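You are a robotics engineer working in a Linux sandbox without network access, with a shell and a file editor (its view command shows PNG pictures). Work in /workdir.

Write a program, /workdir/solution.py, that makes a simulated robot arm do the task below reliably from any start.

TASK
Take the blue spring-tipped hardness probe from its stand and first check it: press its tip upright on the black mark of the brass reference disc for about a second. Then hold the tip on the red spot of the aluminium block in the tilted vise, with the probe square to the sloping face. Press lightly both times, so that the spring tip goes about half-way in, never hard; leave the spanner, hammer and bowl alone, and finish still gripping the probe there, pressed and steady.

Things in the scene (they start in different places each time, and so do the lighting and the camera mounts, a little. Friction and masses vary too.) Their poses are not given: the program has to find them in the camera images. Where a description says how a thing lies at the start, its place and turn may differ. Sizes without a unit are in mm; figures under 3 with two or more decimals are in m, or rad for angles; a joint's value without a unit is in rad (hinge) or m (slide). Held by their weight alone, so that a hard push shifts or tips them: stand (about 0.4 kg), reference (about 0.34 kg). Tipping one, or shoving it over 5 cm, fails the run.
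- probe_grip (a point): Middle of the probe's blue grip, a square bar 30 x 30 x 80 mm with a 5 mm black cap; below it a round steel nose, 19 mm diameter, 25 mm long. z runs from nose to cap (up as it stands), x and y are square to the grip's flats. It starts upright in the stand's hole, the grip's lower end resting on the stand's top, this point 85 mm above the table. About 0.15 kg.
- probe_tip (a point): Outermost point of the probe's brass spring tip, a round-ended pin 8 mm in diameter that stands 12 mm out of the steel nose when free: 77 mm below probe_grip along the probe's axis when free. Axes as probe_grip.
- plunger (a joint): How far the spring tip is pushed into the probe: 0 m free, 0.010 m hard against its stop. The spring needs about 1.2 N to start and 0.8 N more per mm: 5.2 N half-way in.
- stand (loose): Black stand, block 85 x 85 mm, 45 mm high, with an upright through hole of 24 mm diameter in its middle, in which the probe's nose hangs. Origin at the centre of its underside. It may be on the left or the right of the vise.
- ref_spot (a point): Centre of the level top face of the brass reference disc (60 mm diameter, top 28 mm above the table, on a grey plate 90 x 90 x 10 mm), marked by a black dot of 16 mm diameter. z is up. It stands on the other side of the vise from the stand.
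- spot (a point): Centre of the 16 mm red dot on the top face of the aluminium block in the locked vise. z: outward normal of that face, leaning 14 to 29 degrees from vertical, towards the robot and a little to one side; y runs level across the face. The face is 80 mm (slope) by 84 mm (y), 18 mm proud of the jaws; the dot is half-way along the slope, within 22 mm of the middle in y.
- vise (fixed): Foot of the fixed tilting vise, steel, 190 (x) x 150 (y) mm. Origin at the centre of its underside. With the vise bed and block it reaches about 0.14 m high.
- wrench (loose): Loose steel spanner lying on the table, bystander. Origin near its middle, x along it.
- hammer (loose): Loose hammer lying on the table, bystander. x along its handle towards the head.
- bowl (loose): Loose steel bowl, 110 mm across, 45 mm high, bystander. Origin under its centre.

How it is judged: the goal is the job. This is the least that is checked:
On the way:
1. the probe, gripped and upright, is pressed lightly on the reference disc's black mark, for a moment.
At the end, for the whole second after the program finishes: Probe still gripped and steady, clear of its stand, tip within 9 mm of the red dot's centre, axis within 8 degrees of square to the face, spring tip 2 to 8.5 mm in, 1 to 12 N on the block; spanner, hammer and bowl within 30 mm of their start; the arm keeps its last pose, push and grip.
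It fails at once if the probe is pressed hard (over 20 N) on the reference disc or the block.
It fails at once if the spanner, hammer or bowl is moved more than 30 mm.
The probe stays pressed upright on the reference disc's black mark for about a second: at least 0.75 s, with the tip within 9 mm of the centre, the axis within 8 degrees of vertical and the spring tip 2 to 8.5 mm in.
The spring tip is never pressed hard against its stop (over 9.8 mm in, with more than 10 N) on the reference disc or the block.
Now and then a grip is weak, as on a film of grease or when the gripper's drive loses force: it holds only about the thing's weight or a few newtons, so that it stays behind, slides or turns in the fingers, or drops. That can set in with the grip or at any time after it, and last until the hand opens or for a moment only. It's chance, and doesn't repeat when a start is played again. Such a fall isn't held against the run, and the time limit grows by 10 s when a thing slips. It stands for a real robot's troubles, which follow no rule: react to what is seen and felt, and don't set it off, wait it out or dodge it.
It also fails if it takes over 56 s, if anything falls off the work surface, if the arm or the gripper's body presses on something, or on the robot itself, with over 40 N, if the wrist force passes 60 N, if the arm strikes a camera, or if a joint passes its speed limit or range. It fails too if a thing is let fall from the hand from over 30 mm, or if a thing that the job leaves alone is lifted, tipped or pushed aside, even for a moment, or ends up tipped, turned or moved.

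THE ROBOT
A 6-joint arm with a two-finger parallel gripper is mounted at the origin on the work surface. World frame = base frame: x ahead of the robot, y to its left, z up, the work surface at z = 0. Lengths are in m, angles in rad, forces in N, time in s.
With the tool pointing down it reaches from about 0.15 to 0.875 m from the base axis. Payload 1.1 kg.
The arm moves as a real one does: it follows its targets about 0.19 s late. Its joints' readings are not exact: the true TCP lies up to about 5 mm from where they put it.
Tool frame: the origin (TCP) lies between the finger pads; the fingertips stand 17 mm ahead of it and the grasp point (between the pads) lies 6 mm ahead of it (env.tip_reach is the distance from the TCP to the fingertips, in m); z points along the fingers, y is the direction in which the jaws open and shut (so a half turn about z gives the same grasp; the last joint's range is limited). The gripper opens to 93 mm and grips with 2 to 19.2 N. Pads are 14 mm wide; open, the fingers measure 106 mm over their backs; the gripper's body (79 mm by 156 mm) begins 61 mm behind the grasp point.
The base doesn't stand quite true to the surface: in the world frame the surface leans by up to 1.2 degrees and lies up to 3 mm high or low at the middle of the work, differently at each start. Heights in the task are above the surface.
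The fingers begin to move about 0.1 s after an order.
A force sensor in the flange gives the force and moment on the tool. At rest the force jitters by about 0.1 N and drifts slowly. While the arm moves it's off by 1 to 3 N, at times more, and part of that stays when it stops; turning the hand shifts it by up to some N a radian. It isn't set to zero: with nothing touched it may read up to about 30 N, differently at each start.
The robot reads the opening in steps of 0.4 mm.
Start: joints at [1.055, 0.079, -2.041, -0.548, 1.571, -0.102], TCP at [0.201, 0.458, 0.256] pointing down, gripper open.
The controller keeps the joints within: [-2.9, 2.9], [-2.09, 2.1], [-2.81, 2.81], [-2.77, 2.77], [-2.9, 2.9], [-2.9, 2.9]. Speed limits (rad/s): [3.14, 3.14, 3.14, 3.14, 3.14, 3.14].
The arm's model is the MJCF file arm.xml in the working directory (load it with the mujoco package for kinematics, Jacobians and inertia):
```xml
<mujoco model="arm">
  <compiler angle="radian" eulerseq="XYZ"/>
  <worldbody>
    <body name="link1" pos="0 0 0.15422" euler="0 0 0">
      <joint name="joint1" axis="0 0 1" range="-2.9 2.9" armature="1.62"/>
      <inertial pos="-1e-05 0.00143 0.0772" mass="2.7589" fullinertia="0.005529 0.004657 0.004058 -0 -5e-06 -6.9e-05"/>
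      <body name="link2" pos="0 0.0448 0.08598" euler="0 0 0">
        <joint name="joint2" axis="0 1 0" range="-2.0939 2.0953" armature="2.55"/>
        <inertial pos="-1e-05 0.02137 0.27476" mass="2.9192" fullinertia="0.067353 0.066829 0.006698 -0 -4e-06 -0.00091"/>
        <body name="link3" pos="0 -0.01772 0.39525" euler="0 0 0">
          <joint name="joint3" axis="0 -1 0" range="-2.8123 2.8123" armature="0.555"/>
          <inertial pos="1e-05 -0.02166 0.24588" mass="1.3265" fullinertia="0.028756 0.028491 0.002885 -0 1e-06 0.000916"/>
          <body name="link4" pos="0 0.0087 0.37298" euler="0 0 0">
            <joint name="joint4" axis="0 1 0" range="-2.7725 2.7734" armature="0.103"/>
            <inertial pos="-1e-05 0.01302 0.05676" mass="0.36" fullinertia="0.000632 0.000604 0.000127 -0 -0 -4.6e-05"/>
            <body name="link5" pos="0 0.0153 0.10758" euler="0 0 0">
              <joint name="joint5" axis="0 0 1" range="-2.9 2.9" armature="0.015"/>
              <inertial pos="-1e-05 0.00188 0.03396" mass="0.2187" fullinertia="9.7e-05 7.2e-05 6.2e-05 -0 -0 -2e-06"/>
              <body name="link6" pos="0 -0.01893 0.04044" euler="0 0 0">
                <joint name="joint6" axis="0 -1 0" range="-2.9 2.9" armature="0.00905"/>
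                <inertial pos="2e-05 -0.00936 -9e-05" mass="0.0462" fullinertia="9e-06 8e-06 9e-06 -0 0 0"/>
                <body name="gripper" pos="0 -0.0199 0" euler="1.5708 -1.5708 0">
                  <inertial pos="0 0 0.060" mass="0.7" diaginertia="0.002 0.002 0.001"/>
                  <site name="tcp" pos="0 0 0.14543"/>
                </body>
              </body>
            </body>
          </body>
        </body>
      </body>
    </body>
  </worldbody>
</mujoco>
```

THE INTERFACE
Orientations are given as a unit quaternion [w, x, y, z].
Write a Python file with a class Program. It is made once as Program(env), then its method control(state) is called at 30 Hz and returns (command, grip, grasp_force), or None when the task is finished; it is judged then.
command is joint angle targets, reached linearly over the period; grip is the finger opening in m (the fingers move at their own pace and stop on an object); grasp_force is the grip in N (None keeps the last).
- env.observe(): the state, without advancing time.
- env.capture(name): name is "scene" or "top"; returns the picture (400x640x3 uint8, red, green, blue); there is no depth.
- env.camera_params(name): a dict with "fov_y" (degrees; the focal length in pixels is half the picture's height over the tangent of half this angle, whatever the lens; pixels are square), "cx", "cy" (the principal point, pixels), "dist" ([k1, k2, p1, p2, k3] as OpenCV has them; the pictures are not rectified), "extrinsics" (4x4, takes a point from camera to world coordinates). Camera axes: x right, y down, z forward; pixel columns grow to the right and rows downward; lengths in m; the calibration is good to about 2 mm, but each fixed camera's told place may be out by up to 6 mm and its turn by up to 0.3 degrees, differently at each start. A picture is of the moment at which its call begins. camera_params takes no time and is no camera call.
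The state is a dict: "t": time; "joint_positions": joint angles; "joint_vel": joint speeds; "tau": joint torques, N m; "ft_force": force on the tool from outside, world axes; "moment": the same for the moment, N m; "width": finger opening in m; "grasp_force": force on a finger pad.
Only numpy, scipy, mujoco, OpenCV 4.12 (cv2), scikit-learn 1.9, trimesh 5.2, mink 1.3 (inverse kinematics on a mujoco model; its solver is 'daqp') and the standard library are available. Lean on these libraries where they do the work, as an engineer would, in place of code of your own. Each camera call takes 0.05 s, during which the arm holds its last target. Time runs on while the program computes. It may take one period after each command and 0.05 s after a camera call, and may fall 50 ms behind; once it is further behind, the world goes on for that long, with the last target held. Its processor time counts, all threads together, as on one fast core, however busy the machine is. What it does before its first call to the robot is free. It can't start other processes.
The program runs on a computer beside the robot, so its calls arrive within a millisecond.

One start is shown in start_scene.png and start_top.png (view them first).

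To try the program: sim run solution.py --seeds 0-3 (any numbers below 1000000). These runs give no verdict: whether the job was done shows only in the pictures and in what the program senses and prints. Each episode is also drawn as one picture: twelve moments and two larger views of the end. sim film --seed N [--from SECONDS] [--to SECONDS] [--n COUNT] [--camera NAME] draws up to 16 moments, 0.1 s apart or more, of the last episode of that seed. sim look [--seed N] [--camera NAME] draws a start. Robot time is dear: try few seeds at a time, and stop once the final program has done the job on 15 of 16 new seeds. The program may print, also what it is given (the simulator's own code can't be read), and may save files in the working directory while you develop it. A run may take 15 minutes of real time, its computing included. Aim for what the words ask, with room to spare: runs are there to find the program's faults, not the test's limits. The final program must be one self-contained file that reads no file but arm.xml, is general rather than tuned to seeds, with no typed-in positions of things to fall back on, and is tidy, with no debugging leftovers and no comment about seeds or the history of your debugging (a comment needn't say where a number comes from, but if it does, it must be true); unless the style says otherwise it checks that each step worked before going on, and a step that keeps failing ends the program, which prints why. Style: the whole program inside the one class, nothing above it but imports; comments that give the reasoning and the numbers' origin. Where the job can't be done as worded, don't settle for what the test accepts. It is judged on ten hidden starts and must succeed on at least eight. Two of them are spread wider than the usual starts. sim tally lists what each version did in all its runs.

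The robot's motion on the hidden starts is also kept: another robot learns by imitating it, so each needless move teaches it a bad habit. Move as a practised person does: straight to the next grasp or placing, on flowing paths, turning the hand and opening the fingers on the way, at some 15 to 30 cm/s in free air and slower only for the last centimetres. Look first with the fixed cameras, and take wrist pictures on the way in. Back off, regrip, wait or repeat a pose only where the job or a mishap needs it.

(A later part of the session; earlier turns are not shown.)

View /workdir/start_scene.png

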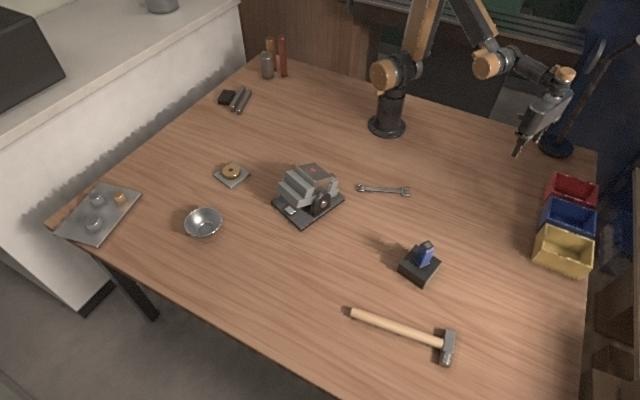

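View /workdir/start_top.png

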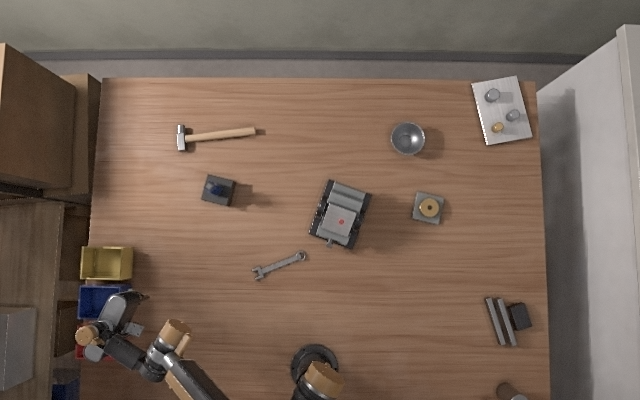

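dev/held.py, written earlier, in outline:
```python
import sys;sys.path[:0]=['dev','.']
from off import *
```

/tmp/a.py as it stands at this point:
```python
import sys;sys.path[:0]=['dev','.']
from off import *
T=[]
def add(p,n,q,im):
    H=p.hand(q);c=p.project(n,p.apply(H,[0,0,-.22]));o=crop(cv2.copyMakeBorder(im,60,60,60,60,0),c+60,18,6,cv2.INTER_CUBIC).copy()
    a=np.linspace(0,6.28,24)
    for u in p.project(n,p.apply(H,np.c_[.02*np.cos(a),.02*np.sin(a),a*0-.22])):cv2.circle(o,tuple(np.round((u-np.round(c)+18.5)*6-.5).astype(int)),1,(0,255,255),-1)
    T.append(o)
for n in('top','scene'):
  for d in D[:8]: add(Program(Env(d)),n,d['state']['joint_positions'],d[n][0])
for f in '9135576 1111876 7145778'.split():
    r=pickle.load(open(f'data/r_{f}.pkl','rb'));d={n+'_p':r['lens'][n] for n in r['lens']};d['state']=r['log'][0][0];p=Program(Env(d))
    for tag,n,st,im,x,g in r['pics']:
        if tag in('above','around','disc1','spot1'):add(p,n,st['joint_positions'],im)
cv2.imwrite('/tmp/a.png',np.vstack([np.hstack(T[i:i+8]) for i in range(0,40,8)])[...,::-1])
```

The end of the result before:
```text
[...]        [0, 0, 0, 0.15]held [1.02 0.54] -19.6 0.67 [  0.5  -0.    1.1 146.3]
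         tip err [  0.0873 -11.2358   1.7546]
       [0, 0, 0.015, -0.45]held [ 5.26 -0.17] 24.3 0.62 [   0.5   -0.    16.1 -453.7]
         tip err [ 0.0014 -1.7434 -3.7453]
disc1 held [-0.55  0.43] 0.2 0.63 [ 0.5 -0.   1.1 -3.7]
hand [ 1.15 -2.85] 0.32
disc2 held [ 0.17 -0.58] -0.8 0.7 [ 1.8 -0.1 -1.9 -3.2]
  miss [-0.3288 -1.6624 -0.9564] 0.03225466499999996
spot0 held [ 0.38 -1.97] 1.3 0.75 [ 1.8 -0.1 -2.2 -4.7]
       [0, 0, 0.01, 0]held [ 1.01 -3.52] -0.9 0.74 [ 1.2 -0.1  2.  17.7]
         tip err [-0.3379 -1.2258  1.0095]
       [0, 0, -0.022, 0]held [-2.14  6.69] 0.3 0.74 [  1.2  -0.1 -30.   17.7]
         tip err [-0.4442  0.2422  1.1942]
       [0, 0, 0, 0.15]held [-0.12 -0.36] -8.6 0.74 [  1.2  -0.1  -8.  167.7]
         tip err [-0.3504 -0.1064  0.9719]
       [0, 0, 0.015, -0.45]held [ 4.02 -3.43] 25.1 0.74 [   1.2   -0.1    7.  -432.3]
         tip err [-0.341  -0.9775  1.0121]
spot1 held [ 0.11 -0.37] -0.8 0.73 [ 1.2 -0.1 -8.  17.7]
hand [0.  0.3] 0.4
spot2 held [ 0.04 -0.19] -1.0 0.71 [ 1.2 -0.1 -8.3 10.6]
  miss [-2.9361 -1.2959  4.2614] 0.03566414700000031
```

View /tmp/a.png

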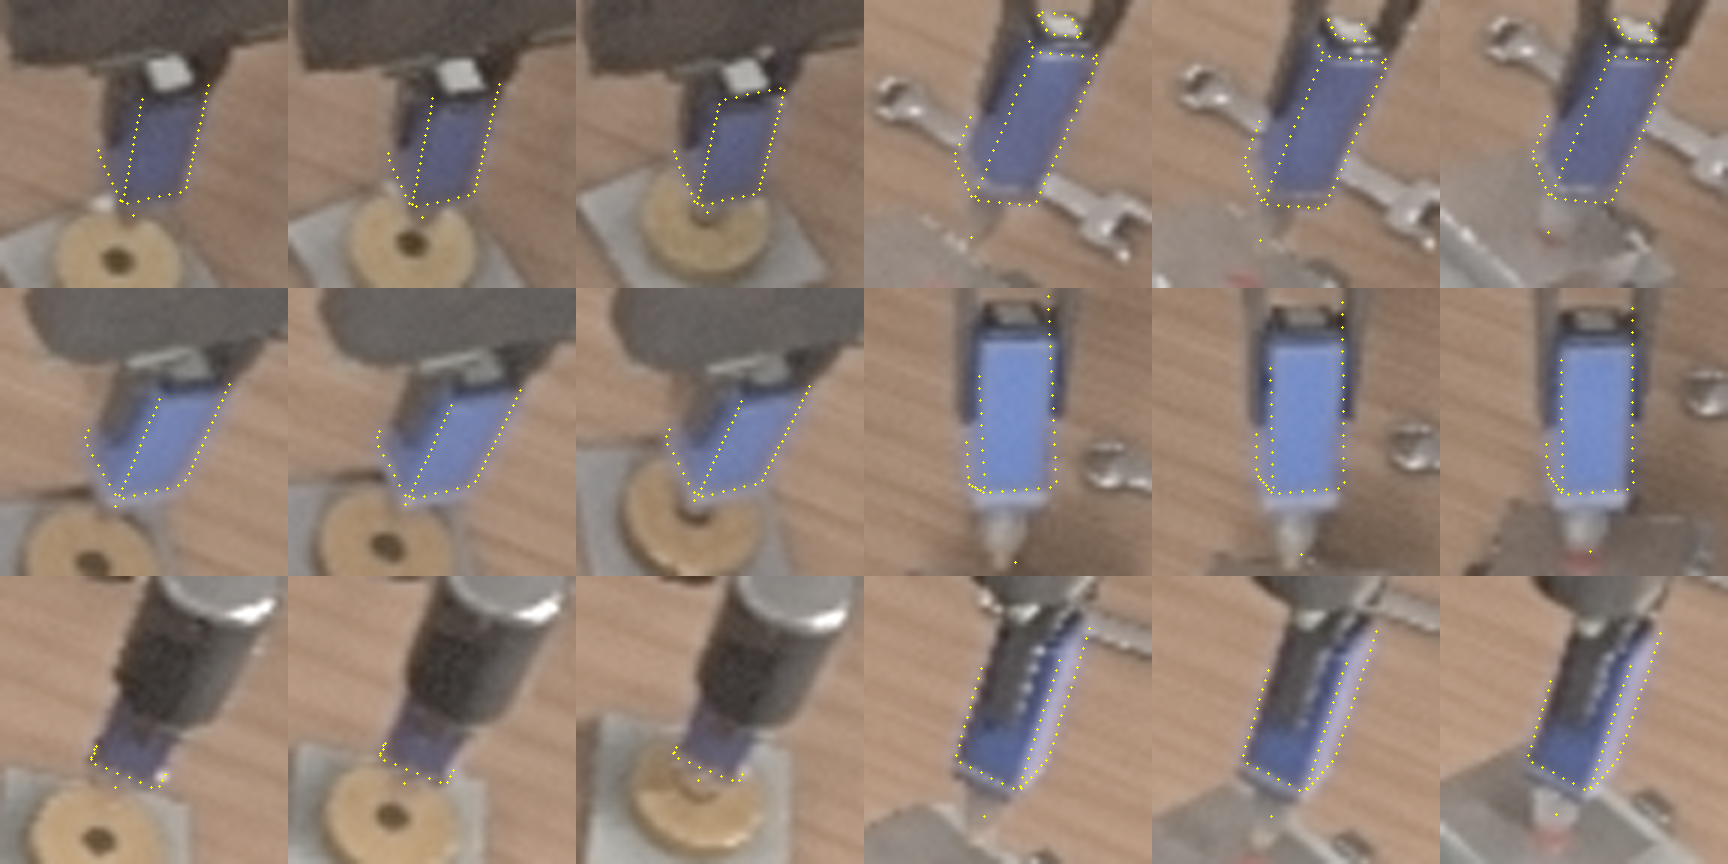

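```bash
cd /workdir; cat > dev/rc.py <<'E'
import sys;sys.path[:0]=['dev','.']
from held import *
from scipy.optimize import least_squares
import itertools
FACES=[]
for k,side in itertools.product(range(3),(0,1)):
    q=np.zeros((4,3),int);q[:,k]=side;q[:,[(k+1)%3,(k+2)%3]]=[(0,0),(1,0),(1,1),(0,1)][::2*side-1];FACES.append(q)
FACES=np.array(FACES)
class C: LW=.25;SOFT=.9;w=.0148;lo=-.039;hi=.039;fs=10
def cover(p,n,solids,px):
    Q=p.project(n,np.array([p.apply(T,np.where(FACES,b[1],b[0])) for T,b in solids]))
    e=np.roll(Q,-1,2)-Q;front=e[...,0,0]*e[...,1,1]-e[...,0,1]*e[...,1,0]<-1e-3
    Q,e=Q[front],e[front];nr=e[...,::-1]*[1,-1]/np.linalg.norm(e,axis=-1,keepdims=True)
    s=np.tanh(C.SOFT*(np.float32(nr)@px.T-np.float32((nr*Q).sum(-1,keepdims=True))))
    out=np.zeros((*front.shape,len(px)),np.float32);out[front]=np.maximum(s[:,0]+s[:,2],0)*np.maximum(s[:,1]+s[:,3],0)/4
    return out
FING=(((-.008,.015,-.055),(.008,.020,.016)),((-.008,-.020,-.055),(.008,-.015,.016)))
BODY=((-.021,-.072,-.12),(.021,.072,-.053))
def comparer(p,n,im,T0,hand=None):
    BLUE=((-C.w,-C.w,C.lo),(C.w,C.w,C.hi));eye=p.camera(n)[:3,3]
    def layers(T):
        L=[(T,b) for b in(p.LABEL,((-.014,-.014,C.hi),(.014,.014,.045)),BLUE)]
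        if hand is not None:
            a,b=FING[::1 if (eye-hand[:3,3])@hand[:3,1]>0 else -1]
            L=[(hand,a)]+L+[(T,p.NOSE),(hand,b)]
        return L
    c=np.round(p.project(n,T0[:3,3]));R=30
    rgb=cv2.getRectSubPix(im,(2*R+1,)*2,tuple(c)).astype(np.float32)
    F=np.dstack([rgb[...,2]-rgb[...,:2].mean(2),C.LW*cv2.GaussianBlur(cv2.cvtColor(rgb,cv2.COLOR_RGB2GRAY),(0,0),.7)])
    px=np.float32(np.mgrid[-R:R+1,-R:R+1][::-1].reshape(2,-1).T+c)
    m=(cover(p,n,layers(T0),px).sum((0,1)).reshape(2*R+1,-1)>.5)|(F[...,0]>12)
    m=cv2.dilate(np.uint8(m),cv2.getStructuringElement(cv2.MORPH_ELLIPSE,(7,7)))
    w=np.float32(1-m);bg=cv2.GaussianBlur(F*w[...,None],(41,41),2)/(cv2.GaussianBlur(w,(41,41),2)[...,None]+1e-30)
    use=m.ravel()>0
    if hand is not None:use&=cover(p,n,[(hand,BODY)],px).sum((0,1))<.1
    px,F,bg=px[use],F.reshape(-1,2)[use],bg.reshape(-1,2)[use]
    def res(T):
        L=layers(T);cv=cover(p,n,L,px);free=np.cumprod(np.vstack([np.ones(len(px),np.float32),1-cv.sum(1).clip(max=1)]),0)
        cv*=free[:-1,None];y=F-free[-1][:,None]*bg;g=[b for _,b in L].index(BLUE);r=[]
        for A,t in((cv[g,:4],y[:,0]),(np.vstack([cv[g,:4],cv.sum(1)]),y[:,1])):
            r.append(t-np.linalg.solve(A@A.T+.05*np.eye(len(A)),A@t)@A)
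        return np.concatenate(r)
    res.null=((F-bg)**2).sum()
    return res
def solve(f,k,scale):
    scale=np.array(scale)
    s=least_squares(lambda z:f((z-100)*scale),np.full(k,100.),diff_step=1e-3,loss='soft_l1',f_scale=C.fs,max_nfev=12,ftol=1e-3)
    return (s.x-100)*scale,(s.fun**2).sum()
if __name__=='__main__':
  import io,contextlib
  H=[];S=[]
  with contextlib.redirect_stdout(io.StringIO()):
   for f in '9135576 1111876 7145778'.split():
    r=pickle.load(open(f'data/r_{f}.pkl','rb'));d={n+'_p':r['lens'][n] for n in r['lens']};d['state']=r['log'][0][0]
    d['scene']=[r['pics'][0][3]];d['top']=[r['pics'][1][3]];p=Program(Env(d));p.survey()
    for tag,n,st,im,x,g in r['pics'][2:]:
        d[n]=[im];d['state']=p.state=st;p.grasp=g;q=st['joint_positions']
        if n=='top' and tag in('above','disc1','spot1'):p.look_at_hand()
        if n=='scene' and tag=='closed':p.fuse(lambda x:(p.held(q,x)[:3,3]-p.standing(0,x))@p.hand(q)[:3,:3],[.0012,.02,.0006])
        if n=='scene' and tag[-1]=='2':p.fuse(lambda x:(p.apply(p.held(q,x),[0,0,-.072])-p.mark(tag[:4],x))@p.held(q)[:3,2:3],.0012)
        if n=='scene' and (tag[-1] in '012' or tag=='closed'):H.append((tag,p,im,q))
   for d in D:p=Program(Env(d));S.append((p,d,p.survey()))
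  for C.LW in(0.01,.3,.7):
    print('LW',C.LW)
    for tag,p,im,q in H:
        t=time.process_time();T=p.held(q);f=comparer(p,'scene',im,T,p.hand(q));A=p.camera('scene')[:3,:2]
        z,c=solve(lambda z:f(p.pose(A@z[:2])@T@p.pose(turn=(0,z[2],0))),3,[.003,.003,.1]);print('  ',tag,(z*[1e3,1e3,57.3]).round(1),round(c/f.null,3),round(time.process_time()-t,3))
    for i,(p,d,T) in enumerate(S):
        o=[]
        for n in p.CAMERAS:
            f=comparer(p,n,d[n][0],T);A=p.camera(n)[:3,:2]
            z,c=solve(lambda z:f(p.pose(A@z[:2])@T@p.pose(turn=(0,0,z[2]))),3,[.003,.003,.2]);o+=[(z*[1e3,1e3,57.3]).round(1),round(c/f.null,3)]
        print('  ',i,*o)
E
OMP_NUM_THREADS=1 python dev/rc.py
```

```text
LW 0.01
   closed [ 0.7 -5.1 -1. ] 0.03 0.021
   disc0 [ 0.6 -4.  -0.6] 0.036 0.02
   disc1 [ 0.8 -4.1 -0.1] 0.036 0.02
   disc2 [ 1.4 -4.7  0.4] 0.025 0.017
   spot0 [ 2.2 -6.4 -2. ] 0.037 0.023
   spot1 [ 2.2 -6.  -2.8] 0.036 0.023
   spot2 [ 1.7 -5.1 -1.8] 0.037 0.023
   closed [-0.3 -5.4 -1.4] 0.037 0.023
   disc0 [-0.2 -5.6  1.6] 0.044 0.031
   disc1 [ 0.1 -5.9  1.1] 0.045 0.028
   disc2 [-0.2 -5.6  1.7] 0.039 0.028
   spot0 [-1.4 -5.4 -3.9] 0.026 0.031
   spot1 [-1.3 -5.1 -3.4] 0.026 0.029
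   spot2 [-1.  -5.3 -2.8] 0.027 0.028
   closed [ 0.1 -2.9  1.6] 0.034 0.019
   disc0 [ 3.2 -5.2 -0.6] 0.042 0.015
   disc1 [ 3.6 -5.7 -0.6] 0.05 0.02
   disc2 [ 4.6 -4.4 -0.8] 0.063 0.021
   spot0 [ 3.7 -5.2  0.1] 0.028 0.019
   spot1 [ 3.6 -4.8 -0.2] 0.023 0.029
   spot2 [ 3.4 -4.2  0.1] 0.026 0.026
   0 [-0.7 -0.4  8.6] 0.067 [ 4.5 -1.6 12.3] 0.219
   1 [-2.4 -2.5  8.4] 0.054 [ 3.7 -3.7  0.6] 0.172
   2 [ -0.5  -0.4 -10.7] 0.046 [ 3.3 -1.9  2.7] 0.094
   3 [-0.8  1.7 -5.7] 0.085 [-3.1 -2.8  3.6] 0.112
   4 [-1.  -1.3 -7.4] 0.048 [ 3.3 -2.8  6.1] 0.101
   5 [ 0.7 -1.8 -9. ] 0.047 [ 4.3 -0.1 -0. ] 0.17
   6 [-0.1  0.2  2.1] 0.084 [-2.1  2.2 19.3] 0.149
   7 [ 0.3  0.9 -1.8] 0.068 [-4.2  0.  -8.1] 0.151
   8 [-0.9  2.1  7.1] 0.065 [-4.4 -1.5  3.4] 0.1
   9 [ 0.2 -1.6 -3.5] 0.065 [-6.7 -0.1  1.8] 0.154
   10 [ 1.2 -0.3 -3.7] 0.078 [-4.1 -0.2  2.4] 0.155
   11 [ 0.4 -1.1 -3.4] 0.045 [ 3.6 -0.9  0.5] 0.1
LW 0.3
   closed [ 0.8 -4.9 -1. ] 0.034 0.019
   disc0 [ 0.6 -3.9 -0.5] 0.039 0.017
   disc1 [ 0.7 -3.9 -0.2] 0.04 0.022
   disc2 [ 1.4 -4.5  0.4] 0.028 0.015
   spot0 [ 2.  -6.1 -1.9] 0.042 0.033
   spot1 [ 2.  -5.6 -2.9] 0.04 0.032
   spot2 [ 1.4 -4.6 -1.9] 0.041 0.026
   closed [-0.3 -5.2 -0.9] 0.039 0.025
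   disc0 [-0.2 -5.5  1.5] 0.045 0.032
   disc1 [ 0.  -5.8  1. ] 0.045 0.029
   disc2 [-0.3 -5.5  1.6] 0.041 0.028
   spot0 [-1.5 -5.  -3.1] 0.028 0.029
   spot1 [-1.4 -4.9 -2.7] 0.028 0.033
   spot2 [-1.1 -5.1 -2.3] 0.029 0.032
   closed [ 0.2 -2.7  1.5] 0.038 0.021
   disc0 [ 3.  -5.1 -0.9] 0.05 0.02
   disc1 [ 0.9 -6.3  2.3] 0.063 0.017
   disc2 [ 3.8 -4.5 -0.4] 0.081 0.024
   spot0 [ 3.1 -5.3  0.3] 0.031 0.019
   spot1 [ 3.1 -5.   0.1] 0.025 0.02
   spot2 [ 2.7 -4.1  0.2] 0.029 0.024
   0 [-0.6 -0.5  7.2] 0.071 [ 3.4 -1.6 12.5] 0.233
   1 [-2.2 -2.4  7.1] 0.058 [ 3.2 -4.3  2.7] 0.197
   2 [-0.4 -0.  -9. ] 0.05 [ 3.3 -1.6  2.6] 0.101
   3 [-0.5  1.  -3.1] 0.094 [-2.8 -2.2  2.7] 0.13
   4 [-0.9 -1.2 -6.9] 0.052 [ 3.5 -2.7  5.8] 0.117
   5 [ 0.5 -1.6 -7.8] 0.05 [ 4.  -0.1  1.3] 0.171
   6 [ 0.3 -0.1  1.3] 0.088 [-1.8  2.2 18.9] 0.164
   7 [ 0.3  0.3 -0.9] 0.074 [-3.3 -0.5 -8.2] 0.175
   8 [-0.4  0.4  4. ] 0.076 [-3.3 -0.6  3.5] 0.127
   9 [ 0.2 -1.  -2.5] 0.071 [-6.7 -0.6  0.7] 0.188
   10 [ 1.  -0.2 -2.9] 0.082 [-3.1 -0.5  0.9] 0.173
   11 [ 0.3 -0.9 -3.1] 0.048 [ 3.6 -0.9  0.8] 0.103
LW 0.7
   closed [ 0.8 -4.4 -1.2] 0.044 0.02
   disc0 [ 0.4 -3.5 -0.2] 0.047 0.017
   disc1 [ 0.5 -3.4 -0.2] 0.051 0.017
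   disc2 [ 1.2 -3.7  0.4] 0.037 0.017
   spot0 [ 1.5 -4.7 -1.9] 0.057 0.034
   spot1 [ 1.2 -4.3 -2.9] 0.052 0.028
   spot2 [ 0.7 -3.6 -2.2] 0.052 0.027
   closed [-0.3 -4.7  0.7] 0.045 0.021
   disc0 [-0.3 -5.4  1.1] 0.047 0.031
   disc1 [-0.2 -5.6  0.8] 0.048 0.031
   disc2 [-0.5 -5.2  1.4] 0.049 0.029
   spot0 [-1.7 -4.3 -1.3] 0.035 0.034
   spot1 [-1.7 -4.2 -1. ] 0.036 0.032
   spot2 [-1.4 -4.8 -1.5] 0.034 0.032
   closed [ 0.2 -2.2  1.2] 0.05 0.014
   disc0 [ 2.  -4.7 -0.8] 0.063 0.019
   disc1 [-0.3 -5.6  2.9] 0.078 0.022
   disc2 [ 2.4 -4.6 -0.1] 0.12 0.027
   spot0 [ 2.6 -5.4  0.3] 0.041 0.026
   spot1 [ 2.6 -5.3  0.1] 0.03 0.02
   spot2 [ 1.9 -3.7 -0. ] 0.035 0.019
   0 [-0.3 -0.7  3.4] 0.084 [ 1.5 -0.9 11.9] 0.24
   1 [-1.1 -2.3  0.3] 0.069 [ 3.2 -4.1 14.5] 0.235
   2 [-0.   0.7 -2.8] 0.063 [ 3.2 -1.1  2.6] 0.119
   3 [-0.4  0.4 -0.6] 0.122 [-2.3 -1.3  1.1] 0.158
   4 [-0.8 -1.  -5.8] 0.065 [ 3.6 -2.3  4.7] 0.17
   5 [-0.3 -1.1 -1.1] 0.064 [ 3.3 -0.1  2.9] 0.169
   6 [ 0.7 -0.4  0.6] 0.096 [-0.9  1.6 16.7] 0.209
   7 [ 0.3 -0.2  0.5] 0.09 [-1.8 -0.7 -7.2] 0.208
   8 [-0.  -0.7  0.1] 0.087 [-1.8  0.1  3.2] 0.152
   9 [ 0.3 -0.4  0.2] 0.088 [-6.6 -1.4 -0.3] 0.264
   10 [ 0.6 -0.2 -0.5] 0.097 [-1.5 -0.5 -9.2] 0.168
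   11 [ 0.3 -0.6 -2.2] 0.059 [ 3.4 -0.9  1.2] 0.111
```

```bash
cd /workdir; cat > /tmp/a.py <<'E'
import sys;sys.path[:0]=['dev','.']
from rc import *
rows=[]
for f in '9135576 1111876'.split():
    r=pickle.load(open(f'data/r_{f}.pkl','rb'));d={n+'_p':r['lens'][n] for n in r['lens']};d['state']=r['log'][0][0]
    d['scene']=[r['pics'][0][3]];d['top']=[r['pics'][1][3]];p=Program(Env(d));T=p.survey();row=[];row2=[]
    def add(im,T):
        row.append(overlay(p,'scene',im,T,r=22,k=8));f=im.astype(float);c=np.uint8(np.clip(100+2*(f[...,2]-f[...,:2].mean(2)),0,255));row2.append(overlay(p,'scene',np.dstack([c]*3),T,r=22,k=8));print(p.project('scene',T[:3,3]),T[:3,3])
    add(d['scene'][0],T)
    for tag,n,st,im,x,g in r['pics'][2:]:
        d[n]=[im];d['state']=p.state=st;p.grasp=g;q=st['joint_positions']
        if n=='top' and tag in('above','disc1','spot1'):p.look_at_hand()
        if n=='scene' and tag=='around':add(im,T)
        if n=='scene' and tag=='closed':p.fuse(lambda x:(p.held(q,x)[:3,3]-p.standing(0,x))@p.hand(q)[:3,:3],[.0012,.02,.0006])
        if n=='scene' and tag in('closed','disc1','spot1'):add(im,p.held(q))
    rows+=[np.hstack(row),np.hstack(row2)]
cv2.imwrite('/tmp/a.png',np.vstack(rows)[...,::-1])
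E
python /tmp/a.py
```

View /tmp/a.png

```text
vise [-19.0719  23.8338] [18.4552  0.8129 -0.3609 -0.631 ] 0.45869049430268
probe [(18, 0.42), (33, 0.46), (36, 0.5), (43, 0.48), (48, 0.48)] [0.5241 1.0782 0.1417 0.1326]
[279.8433 177.0849] [ 0.4957 -0.1761  0.0841]
hand [1.3 1.7] 0.43
[279.7773 176.2107] [ 0.4957 -0.1761  0.0841]
[279.8344 177.0598] [ 0.4987 -0.1741  0.0843]
[392.5969 230.9053] [0.5467 0.2139 0.1266]
hand [ 1.15 -1.  ] 0.34
[335.3302 186.2373] [0.5464 0.0397 0.2108]
hand [-0.45  0.15] 0.46
vise [18.1892 19.3135] [-4.2631 -0.9378 -0.4168 -0.6234] 0.550745830260539
probe [(14, 0.4), (32, 0.46), (35, 0.45), (40, 0.48), (52, 0.43)] [-0.1986 -1.1488  0.0027 -0.5002]
[260.1081 189.0708] [ 0.5517 -0.1876  0.0847]
hand [0.85 1.6 ] 0.39
[260.2551 188.3056] [ 0.5517 -0.1876  0.0847]
[260.2764 189.0318] [ 0.5542 -0.186   0.0849]
[454.8454 252.9767] [0.5507 0.3757 0.1256]
hand [0.15 0.  ] 0.33
[314.3228 188.9699] [0.5887 0.01   0.2157]
hand [0. 0.] 0.38
```

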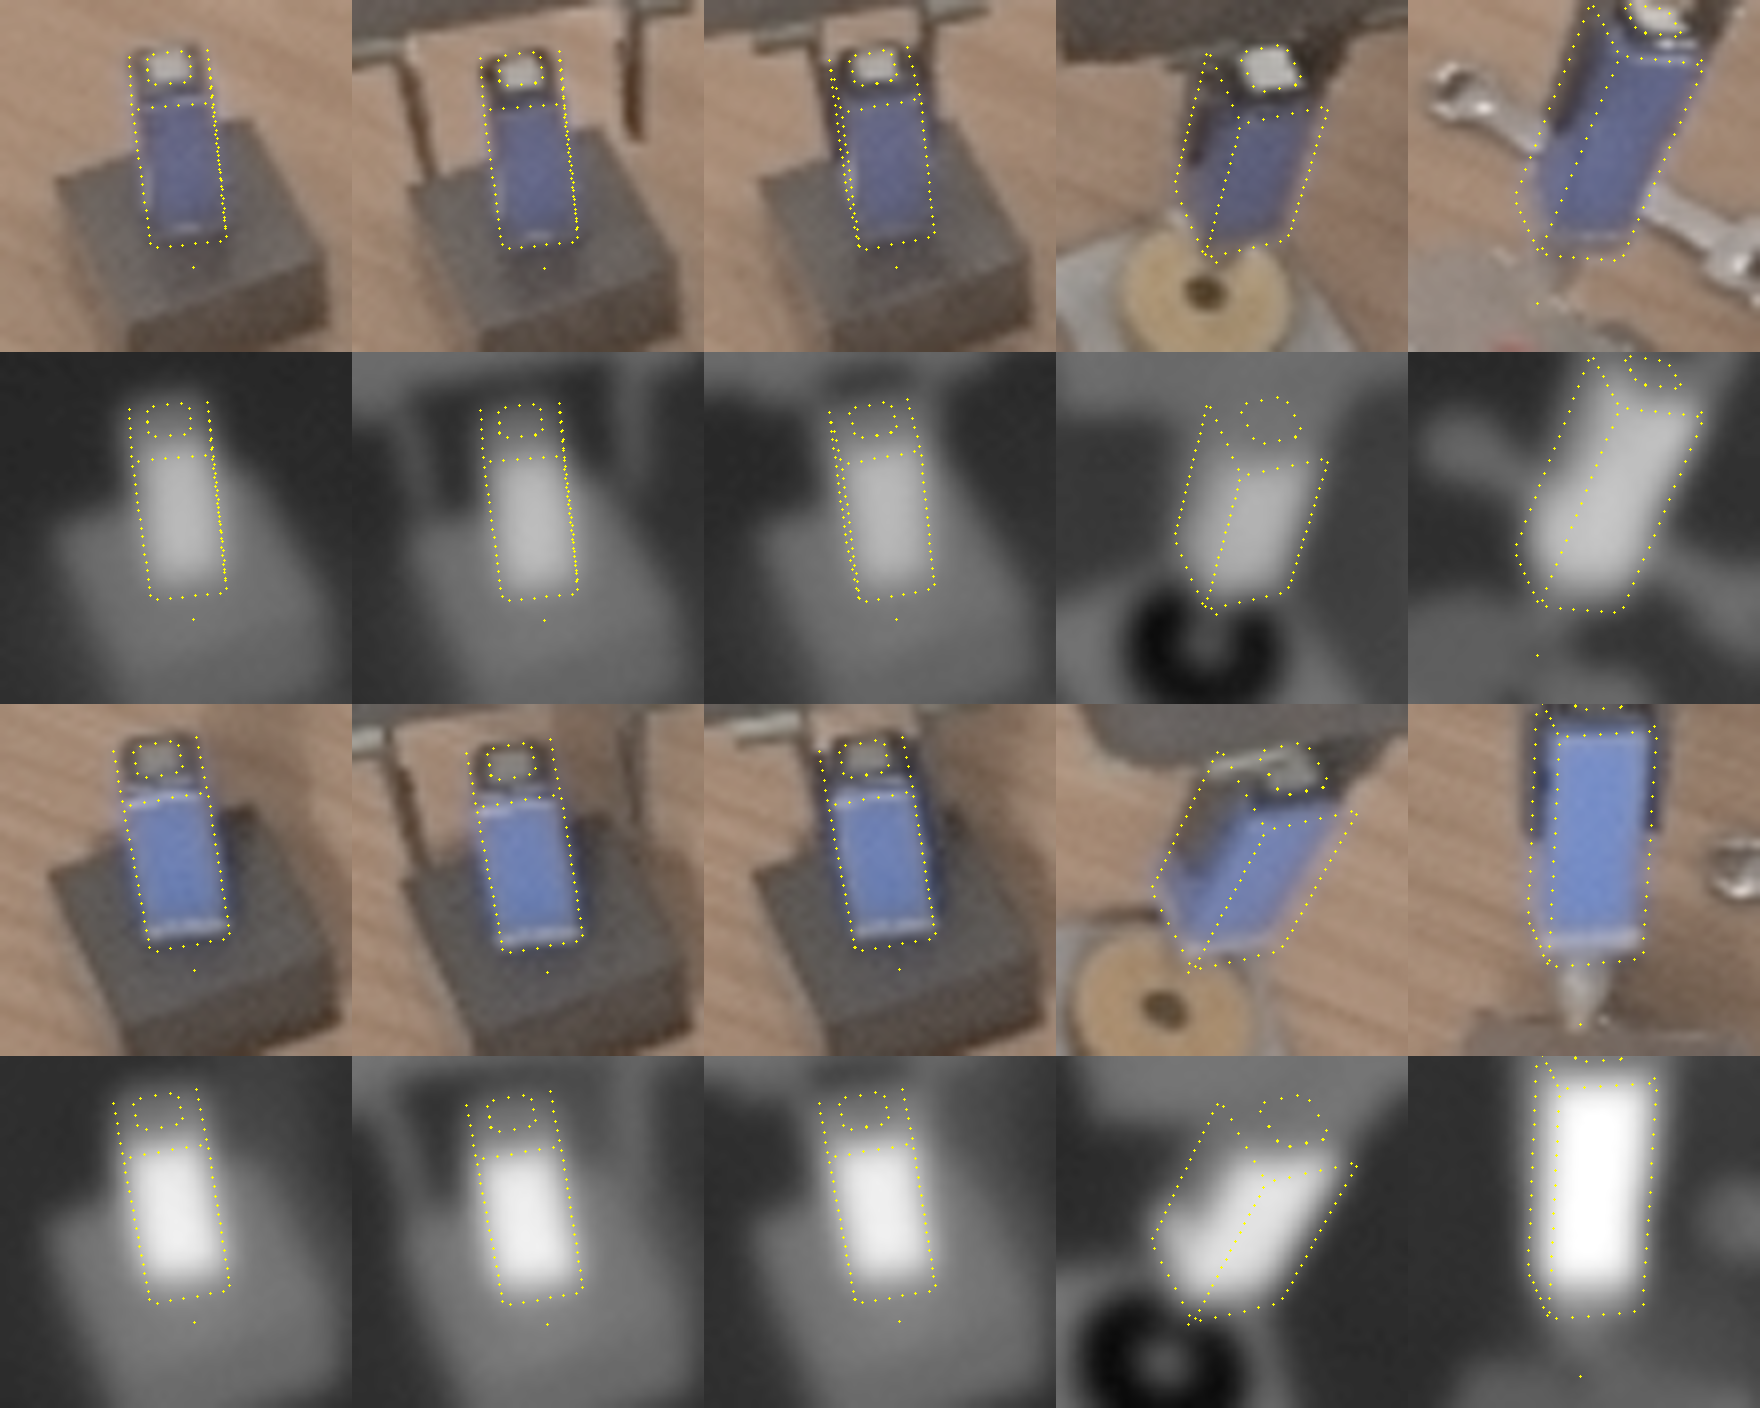

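```bash
cd /workdir; python - <<'E'
s=open('dev/rc.py').read()
s=s.replace("class C: LW=.25;SOFT=.9;w=.0148;lo=-.039;hi=.039;fs=10","class C: LW=.8;SOFT=.65;w=.0143;lo=-.037;hi=.040;fs=10;cw=.012;lw=.008;fw=.007;ft=.004;bl=1.1;fe=.016")
s=s.replace("(p.LABEL,((-.014,-.014,C.hi),(.014,.014,.045)),BLUE)","(((-C.lw,-C.lw,.045),(C.lw,C.lw,.0451)),((-C.cw,-C.cw,C.hi),(C.cw,C.cw,.045)),BLUE)")
s=s.replace("            a,b=FING[","            FING=(((-C.fw,.015,-.055),(C.fw,.015+C.ft,C.fe)),((-C.fw,-.015-C.ft,-.055),(C.fw,-.015,C.fe)))\n            a,b=FING[")
s=s.replace("(0,0),.7)","(0,0),C.bl)").replace("cv[g,:4]","cv[g]").replace("(7,7)","(9,9)")
i=s.index("  for C.LW in")
s=s[:i]+'''  jobs=[]
  for tag,p,im,q in H:
    if tag[-1] in 'd1':jobs.append((p,'scene',im,p.held(q),p.hand(q),np.array([0,1,0]),np.zeros(3)))
  for p,d,T in S:
    for n in p.CAMERAS:jobs.append((p,n,d[n][0],T,None,np.array([0,0,1]),np.zeros(3)))
  P=lambda j,z:j[0].pose(j[0].camera(j[1])[:3,:2]@z[:2])@j[3]@j[0].pose(turn=j[5]*z[2])
  F=[comparer(*j[:5]) for j in jobs];N='SOFT w lo hi cw lw fw ft fe'.split();sc=np.array([.1]+[.001]*8)
  def g(v):
    for n,a in zip(N,v):setattr(C,n,a)
    return np.concatenate([f(P(j,j[6]))/np.sqrt(f.null)*500 for f,j in zip(F,jobs)])
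  for it in range(8):
    for f,j in zip(F,jobs):j[6][:]+=solve(lambda z:f(P(j,j[6]+z)),3,[.003,.003,.1])[0]
    v=np.array([getattr(C,n) for n in N]);z,c=solve(lambda z:g(v+z),9,sc);g(v+z);print(v+z,c)
'''+s[i:].replace("(0.01,.3,.7)","(.3,.8)")
s=s.replace("    BLUE=((-C.w,-C.w,C.lo),(C.w,C.w,C.hi));eye","    eye").replace("BLUE","((-C.w,-C.w,C.lo),(C.w,C.w,C.hi))")
open('dev/rc.py','w').write(s)
E
OMP_NUM_THREADS=1 python dev/rc.py
```

```text
[ 0.3813  0.014  -0.0347  0.049   0.0117  0.0077  0.0074  0.0038  0.0179] 563553.100761147
[ 0.3617  0.0139 -0.0344  0.0516  0.0117  0.0076  0.0071  0.0034  0.0184] 519319.867758765
[ 0.3582  0.0139 -0.034   0.0525  0.0116  0.0076  0.007   0.0032  0.0184] 515866.2050370946
[ 0.3578  0.0139 -0.0336  0.0529  0.0116  0.0075  0.0069  0.0032  0.0186] 514817.0675654736
[ 0.3576  0.0139 -0.0333  0.0532  0.0116  0.0075  0.0069  0.0032  0.0185] 514233.22433419834
[ 0.3574  0.0139 -0.0331  0.0535  0.0115  0.0074  0.0069  0.0032  0.0185] 513864.47762196383
[ 0.3572  0.0139 -0.0329  0.0537  0.0115  0.0074  0.0069  0.0032  0.0185] 513608.86748804606
[ 0.3571  0.0139 -0.0327  0.0538  0.0114  0.0074  0.0069  0.0032  0.0185] 513430.6655461174
LW 0.3
   closed [ 1.3 -1.7 -3.5] 0.012 0.025
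   disc0 [ 0.3 -2.4  0. ] 0.025 0.022
   disc1 [ 0.6 -2.7  0.4] 0.019 0.023
   disc2 [ 1.6 -3.7 -0.3] 0.017 0.032
   spot0 [ 0.  -2.  -3.2] 0.019 0.038
   spot1 [-0.1 -1.3 -3.2] 0.019 0.031
   spot2 [-0.3 -0.7 -2.5] 0.02 0.028
   closed [ 0.3 -1.  -5.1] 0.009 0.026
   disc0 [-1.6 -2.9  2. ] 0.018 0.052
   disc1 [-1.4 -3.2  1.6] 0.02 0.057
   disc2 [-1.1 -3.7  1. ] 0.014 0.04
   spot0 [-0.9 -0.7 -6.5] 0.009 0.035
   spot1 [-0.9 -0.5 -6. ] 0.008 0.034
   spot2 [-0.7 -0.8 -5.4] 0.01 0.031
   closed [0.4 1.8 1.7] 0.02 0.026
   disc0 [ 3.1 -6.  -1. ] 0.045 0.027
   disc1 [ 2.9 -6.3 -0.2] 0.044 0.018
   disc2 [ 4.1 -4.  -0.9] 0.044 0.017
   spot0 [ 1.9  0.4 -1.5] 0.028 0.024
   spot1 [ 1.8  0.7 -1.8] 0.02 0.029
   spot2 [ 2.1  0.7 -1.8] 0.023 0.028
   0 [-0.2 -1.5  4.5] 0.015 [ 0.4 -0.6  2.2] 0.059
   1 [-0.8  0.6  0.2] 0.014 [ 0.4 -0.9 -2.7] 0.053
   2 [-0.1  0.7 -9.3] 0.017 [ 0.  -1.8  5.6] 0.046
   3 [ 0.3 -1.2 -1.3] 0.047 [ 0.4 -0.8 -1.4] 0.042
   4 [-0.1 -0.1 -7.5] 0.016 [ 1.9 -2.6  1.5] 0.045
   5 [ 0.1  1.2 -2.4] 0.012 [ 2.3  0.3 11.2] 0.065
   6 [ 0.8 -1.   1.4] 0.03 [ 3.   4.1 24.9] 0.106
   7 [ 0.1 -0.9  1.1] 0.026 [ 0.   0.1 -2.7] 0.047
   8 [ 0.5 -1.4  3.8] 0.034 [-1.3 -1.5 11.1] 0.042
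   9 [ 0.7 -1.4 -5. ] 0.023 [-4.9  0.1  0.8] 0.065
   10 [ 1.1 -2.   0.2] 0.027 [-1.2 -0.6  1.8] 0.045
   11 [0.2 0.1 2.7] 0.018 [ 2.2 -0.5  8.9] 0.052
LW 0.8
   closed [ 1.  -1.1 -3.9] 0.021 0.026
   disc0 [ 0.5 -2.2  0.4] 0.039 0.021
   disc1 [ 0.8 -2.8  0.5] 0.04 0.022
   disc2 [ 1.8 -3.8  0.3] 0.022 0.026
   spot0 [ 0.3 -2.4 -2.3] 0.029 0.033
   spot1 [ 0.2 -1.7 -2.3] 0.029 0.023
   spot2 [ 0.2 -2.  -2.2] 0.031 0.03
   closed [ 0.4 -0.8 -4.6] 0.021 0.02
   disc0 [-1.8 -2.8  1.9] 0.024 0.042
   disc1 [-1.6 -3.   1.6] 0.026 0.04
   disc2 [-1.3 -3.5  1.2] 0.022 0.032
   spot0 [-0.8 -0.6 -6.3] 0.018 0.033
   spot1 [-0.8 -0.4 -6. ] 0.017 0.027
   spot2 [-0.6 -1.  -6. ] 0.018 0.026
   closed [0.3 2.4 1.7] 0.035 0.022
   disc0 [ 3.4 -6.2 -1.6] 0.069 0.019
   disc1 [ 1.9 -6.7  0.6] 0.078 0.021
   disc2 [ 4.6 -3.3 -2. ] 0.081 0.017
   spot0 [ 0.9  1.  -0.4] 0.039 0.019
   spot1 [ 1.   0.7 -0.7] 0.026 0.02
   spot2 [ 1.   0.5 -0.6] 0.032 0.018
   0 [-0.2 -2.1  3.5] 0.04 [ 0.4 -0.7 11.1] 0.113
   1 [-0.2  0.7 -2.6] 0.039 [-0.1 -1.5  4.4] 0.124
   2 [ 0.3  0.9 -6.6] 0.035 [ 0.3 -1.2  5.4] 0.098
   3 [ 0.2 -1.3 -2. ] 0.083 [ 0.3 -0.5 -2.3] 0.072
   4 [ 0.   0.1 -7.1] 0.036 [ 1.3 -1.8  2.9] 0.117
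   5 [ 0.3  1.6 -1.7] 0.038 [ 2.4 -0.5 13.9] 0.124
   6 [ 1.5 -1.   0.1] 0.062 [-0.6  2.  34.4] 0.144
   7 [ 0.3 -1.7  2. ] 0.057 [-0.  -0.  -3.4] 0.079
   8 [ 0.7 -1.9 -0.4] 0.049 [-0.8 -0.6 12.1] 0.091
   9 [ 0.9 -0.6 -3.8] 0.057 [-5.  -1.1  4.1] 0.103
   10 [ 1.2 -2.   2. ] 0.05 [-1.3 -0.5  1.9] 0.076
   11 [0.3 0.5 1.7] 0.036 [ 1.9 -0.9  8.3] 0.1
```

```bash
cd /workdir; python - <<'E'
s=open('dev/rc.py').read()
i=s.index("    c=np.round(p.project");j=s.index("def solve")
s=s[:i]+'''    c=np.round(p.project(n,T0[:3,3]));R=26;W=2*R+1
    rgb=cv2.getRectSubPix(im,(W,W),tuple(c)).astype(np.float32)
    F=[rgb[...,2]-rgb[...,:2].mean(2),C.LW*cv2.GaussianBlur(cv2.cvtColor(rgb,cv2.COLOR_RGB2GRAY),(0,0),C.bl)]
    px=np.float32(np.mgrid[-R:R+1,-R:R+1][::-1].reshape(2,-1).T+c)
    m0=(cover(p,n,layers(T0),px).sum((0,1)).reshape(W,W)>.5)|(F[0]>15)
    dist=cv2.distanceTransform(np.uint8(~m0),cv2.DIST_L2,3);bg=[]
    for f,r in zip(F,(4.5,2.5)):
        w=np.float32(dist>r);bg.append((cv2.GaussianBlur(f*w,(41,41),2)/(cv2.GaussianBlur(w,(41,41),2)+1e-30)).ravel())
    F=[f.ravel() for f in F];use=dist.ravel()<4.5
    if hand is not None:use&=cover(p,n,[(hand,BODY)],px).sum((0,1))<.1
    blur=lambda a:cv2.GaussianBlur(a.reshape(W,W),(13,13),C.cb).ravel()[use]
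    def res(T):
        L=layers(T)
        if hand is not None:L=[(hand,BODY)]+L
        cv=cover(p,n,L,px);free=np.cumprod(np.vstack([np.ones(len(px),np.float32),1-cv.sum(1).clip(max=1)]),0)
        cv*=free[:-1,None];g=cv[2 if hand is None else 4];g=g[g.any(1)];r=[]
        for A,t in((np.array([blur(a) for a in g]),F[0][use]-blur(free[-1]*bg[0])),(np.vstack([g,cv.sum(1)])[:,use],(F[1]-free[-1]*bg[1])[use])):
            r.append(t-np.linalg.solve(A@A.T+.05*np.eye(len(A)),A@t)@A)
        return np.concatenate(r)
    res.null=sum(((f-b)[use]**2).sum() for f,b in zip(F,bg))
    return res
'''+s[j:]
s=s.replace("SOFT=.65","SOFT=1.;cb=1.8").replace("bl=1.1","bl=.7").replace("N='SOFT w lo hi cw lw fw ft fe'.split()","N='cb w lo hi cw lw fw ft fe'.split()").replace("LW=.8","LW=.5").replace("(.3,.8)","(.1,.5)").replace("range(8)","range(5)")
open('dev/rc.py','w').write(s)
E
OMP_NUM_THREADS=1 python dev/rc.py
```

```text
[ 2.0757  0.0144 -0.0353  0.0459  0.0145  0.0072  0.0082  0.0053  0.019 ] 330558.8626581242
[ 2.0938  0.0144 -0.0348  0.0474  0.0146  0.0071  0.0081  0.0054  0.019 ] 317375.28575674386
[ 2.0996  0.0143 -0.0343  0.0479  0.0146  0.007   0.008   0.0054  0.019 ] 315894.9845071379
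[ 2.1011  0.0143 -0.034   0.048   0.0146  0.007   0.008   0.0054  0.019 ] 315532.5850996727
[ 2.1018  0.0143 -0.0338  0.0481  0.0146  0.007   0.008   0.0054  0.019 ] 315392.8167575755
LW 0.1
   closed [ 3.2 -3.4 -2. ] 0.009 0.055
   disc0 [-0.1 -1.5 -2.4] 0.016 0.043
   disc1 [ 0.  -1.9 -1.3] 0.016 0.046
   disc2 [ 0.9 -2.6 -1.5] 0.015 0.052
   spot0 [-0.  -2.2 -3.3] 0.017 0.047
   spot1 [ 0.1 -1.8 -3.7] 0.015 0.046
   spot2 [-0.3 -1.1 -3.2] 0.015 0.034
   closed [ 0.4 -1.8 -4.3] 0.007 0.048
   disc0 [-1.4 -3.1  0.4] 0.013 0.065
   disc1 [-1.2 -3.4 -0.1] 0.014 0.059
   disc2 [-1.1 -3.4  0.2] 0.011 0.059
   spot0 [-1.5 -1.4 -6.1] 0.006 0.067
   spot1 [-1.3 -1.2 -5.6] 0.006 0.064
   spot2 [-1.1 -1.4 -5.1] 0.007 0.061
   closed [ 0.4  1.5 -0.7] 0.017 0.046
   disc0 [ 2.  -6.   0.4] 0.056 0.089
   disc1 [ 3.1 -5.8 -0.5] 0.079 0.041
   disc2 [ 2.8 -5.4  1.1] 0.042 0.055
   spot0 [ 1.5 -1.6 -0. ] 0.013 0.055
   spot1 [ 1.5 -1.4 -0.4] 0.009 0.062
   spot2 [ 1.7 -1.5 -0.9] 0.013 0.063
   0 [-0.2 -1.7  6.5] 0.009 [ 1.2  0.1 10.5] 0.037
   1 [-1.2 -0.5  4.8] 0.009 [ 0.6 -0.5 -5.1] 0.041
   2 [-0.7  0.6 -2.4] 0.006 [ 0.4 -1.4 -1.7] 0.029
   3 [-1.5 -0.2 -4.4] 0.023 [ 0.3 -1.4  5.5] 0.026
   4 [-0.9 -0.3 -3.1] 0.006 [ 1.  -1.8 -2.4] 0.016
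   5 [-0.6  0.3 -4.2] 0.006 [1.  0.5 0.7] 0.018
   6 [ 0.8 -1.2  4.9] 0.016 [ 1.5  2.9 24.1] 0.066
   7 [-0.6 -0.5 -1.8] 0.012 [0.3 0.5 0.5] 0.04
   8 [ 0.7 -1.2  4.8] 0.019 [-0.5 -2.   6.4] 0.027
   9 [-0.1 -2.1 -0. ] 0.01 [-3.3 -0.1  7.3] 0.073
   10 [ 0.4 -2.1 -2.7] 0.013 [-1.  -0.5 -9. ] 0.031
   11 [-1.   0.3  1.3] 0.007 [ 1.6 -0.1  4.5] 0.018
LW 0.5
   closed [ 2.  -2.3 -2.2] 0.02 0.046
   disc0 [-0.  -1.5 -1.3] 0.024 0.045
   disc1 [ 0.2 -1.6 -1.2] 0.028 0.034
   disc2 [ 0.8 -2.3 -0.7] 0.022 0.053
   spot0 [ 0.3 -2.3 -2.3] 0.028 0.034
   spot1 [ 0.3 -2.1 -2.6] 0.026 0.053
   spot2 [ 0.2 -2.  -2.3] 0.028 0.046
   closed [ 0.4 -1.5 -2. ] 0.013 0.054
   disc0 [-1.5 -2.8 -0. ] 0.016 0.062
   disc1 [-1.4 -3.1 -0.4] 0.018 0.061
   disc2 [-1.3 -3.2 -0. ] 0.017 0.066
   spot0 [-1.6 -1.  -5.8] 0.011 0.057
   spot1 [-1.4 -0.7 -5.4] 0.012 0.055
   spot2 [-1.2 -1.  -5.1] 0.013 0.064
   closed [ 0.6  1.6 -0.2] 0.025 0.046
   disc0 [ 2.8 -4.9 -2.1] 0.076 0.092
   disc1 [ 2.6 -4.7 -1.7] 0.115 0.102
   disc2 [ 3.  -4.2 -1.3] 0.083 0.051
   spot0 [ 1.1 -1.6 -0.1] 0.02 0.047
   spot1 [ 1.  -1.4 -0.4] 0.014 0.072
   spot2 [ 0.9 -1.1 -0.6] 0.018 0.072
   0 [-0.2 -1.5  5.1] 0.021 [ 0.5 -0.1  9.8] 0.063
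   1 [-0.8  0.1  0.6] 0.016 [ 0.5 -2.3  2.4] 0.112
   2 [-0.3  1.1  1.2] 0.014 [ 0.6 -1.   0.1] 0.048
   3 [-0.8  0.1 -2. ] 0.049 [-0.6 -0.7  3.1] 0.053
   4 [-0.5  0.1 -3.4] 0.014 [ 1.6 -1.5  0.5] 0.048
   5 [-0.2  1.  -3.9] 0.013 [0.8 0.4 2.6] 0.038
   6 [ 1.3 -1.1  2.4] 0.038 [-0.2  1.3 21.9] 0.103
   7 [-0.2 -0.6 -1.2] 0.028 [ -0.3   0.1 -10.1] 0.061
   8 [ 0.5 -1.3  0.7] 0.034 [-0.5 -0.5  6.9] 0.052
   9 [ 0.2 -0.5  1.1] 0.024 [-3.8 -0.8  3.4] 0.137
   10 [ 0.3 -0.9 -1.5] 0.031 [-0.6 -0.5 -8.2] 0.055
   11 [-0.4  1.  -0.2] 0.013 [ 1.3 -0.5  4. ] 0.03
```

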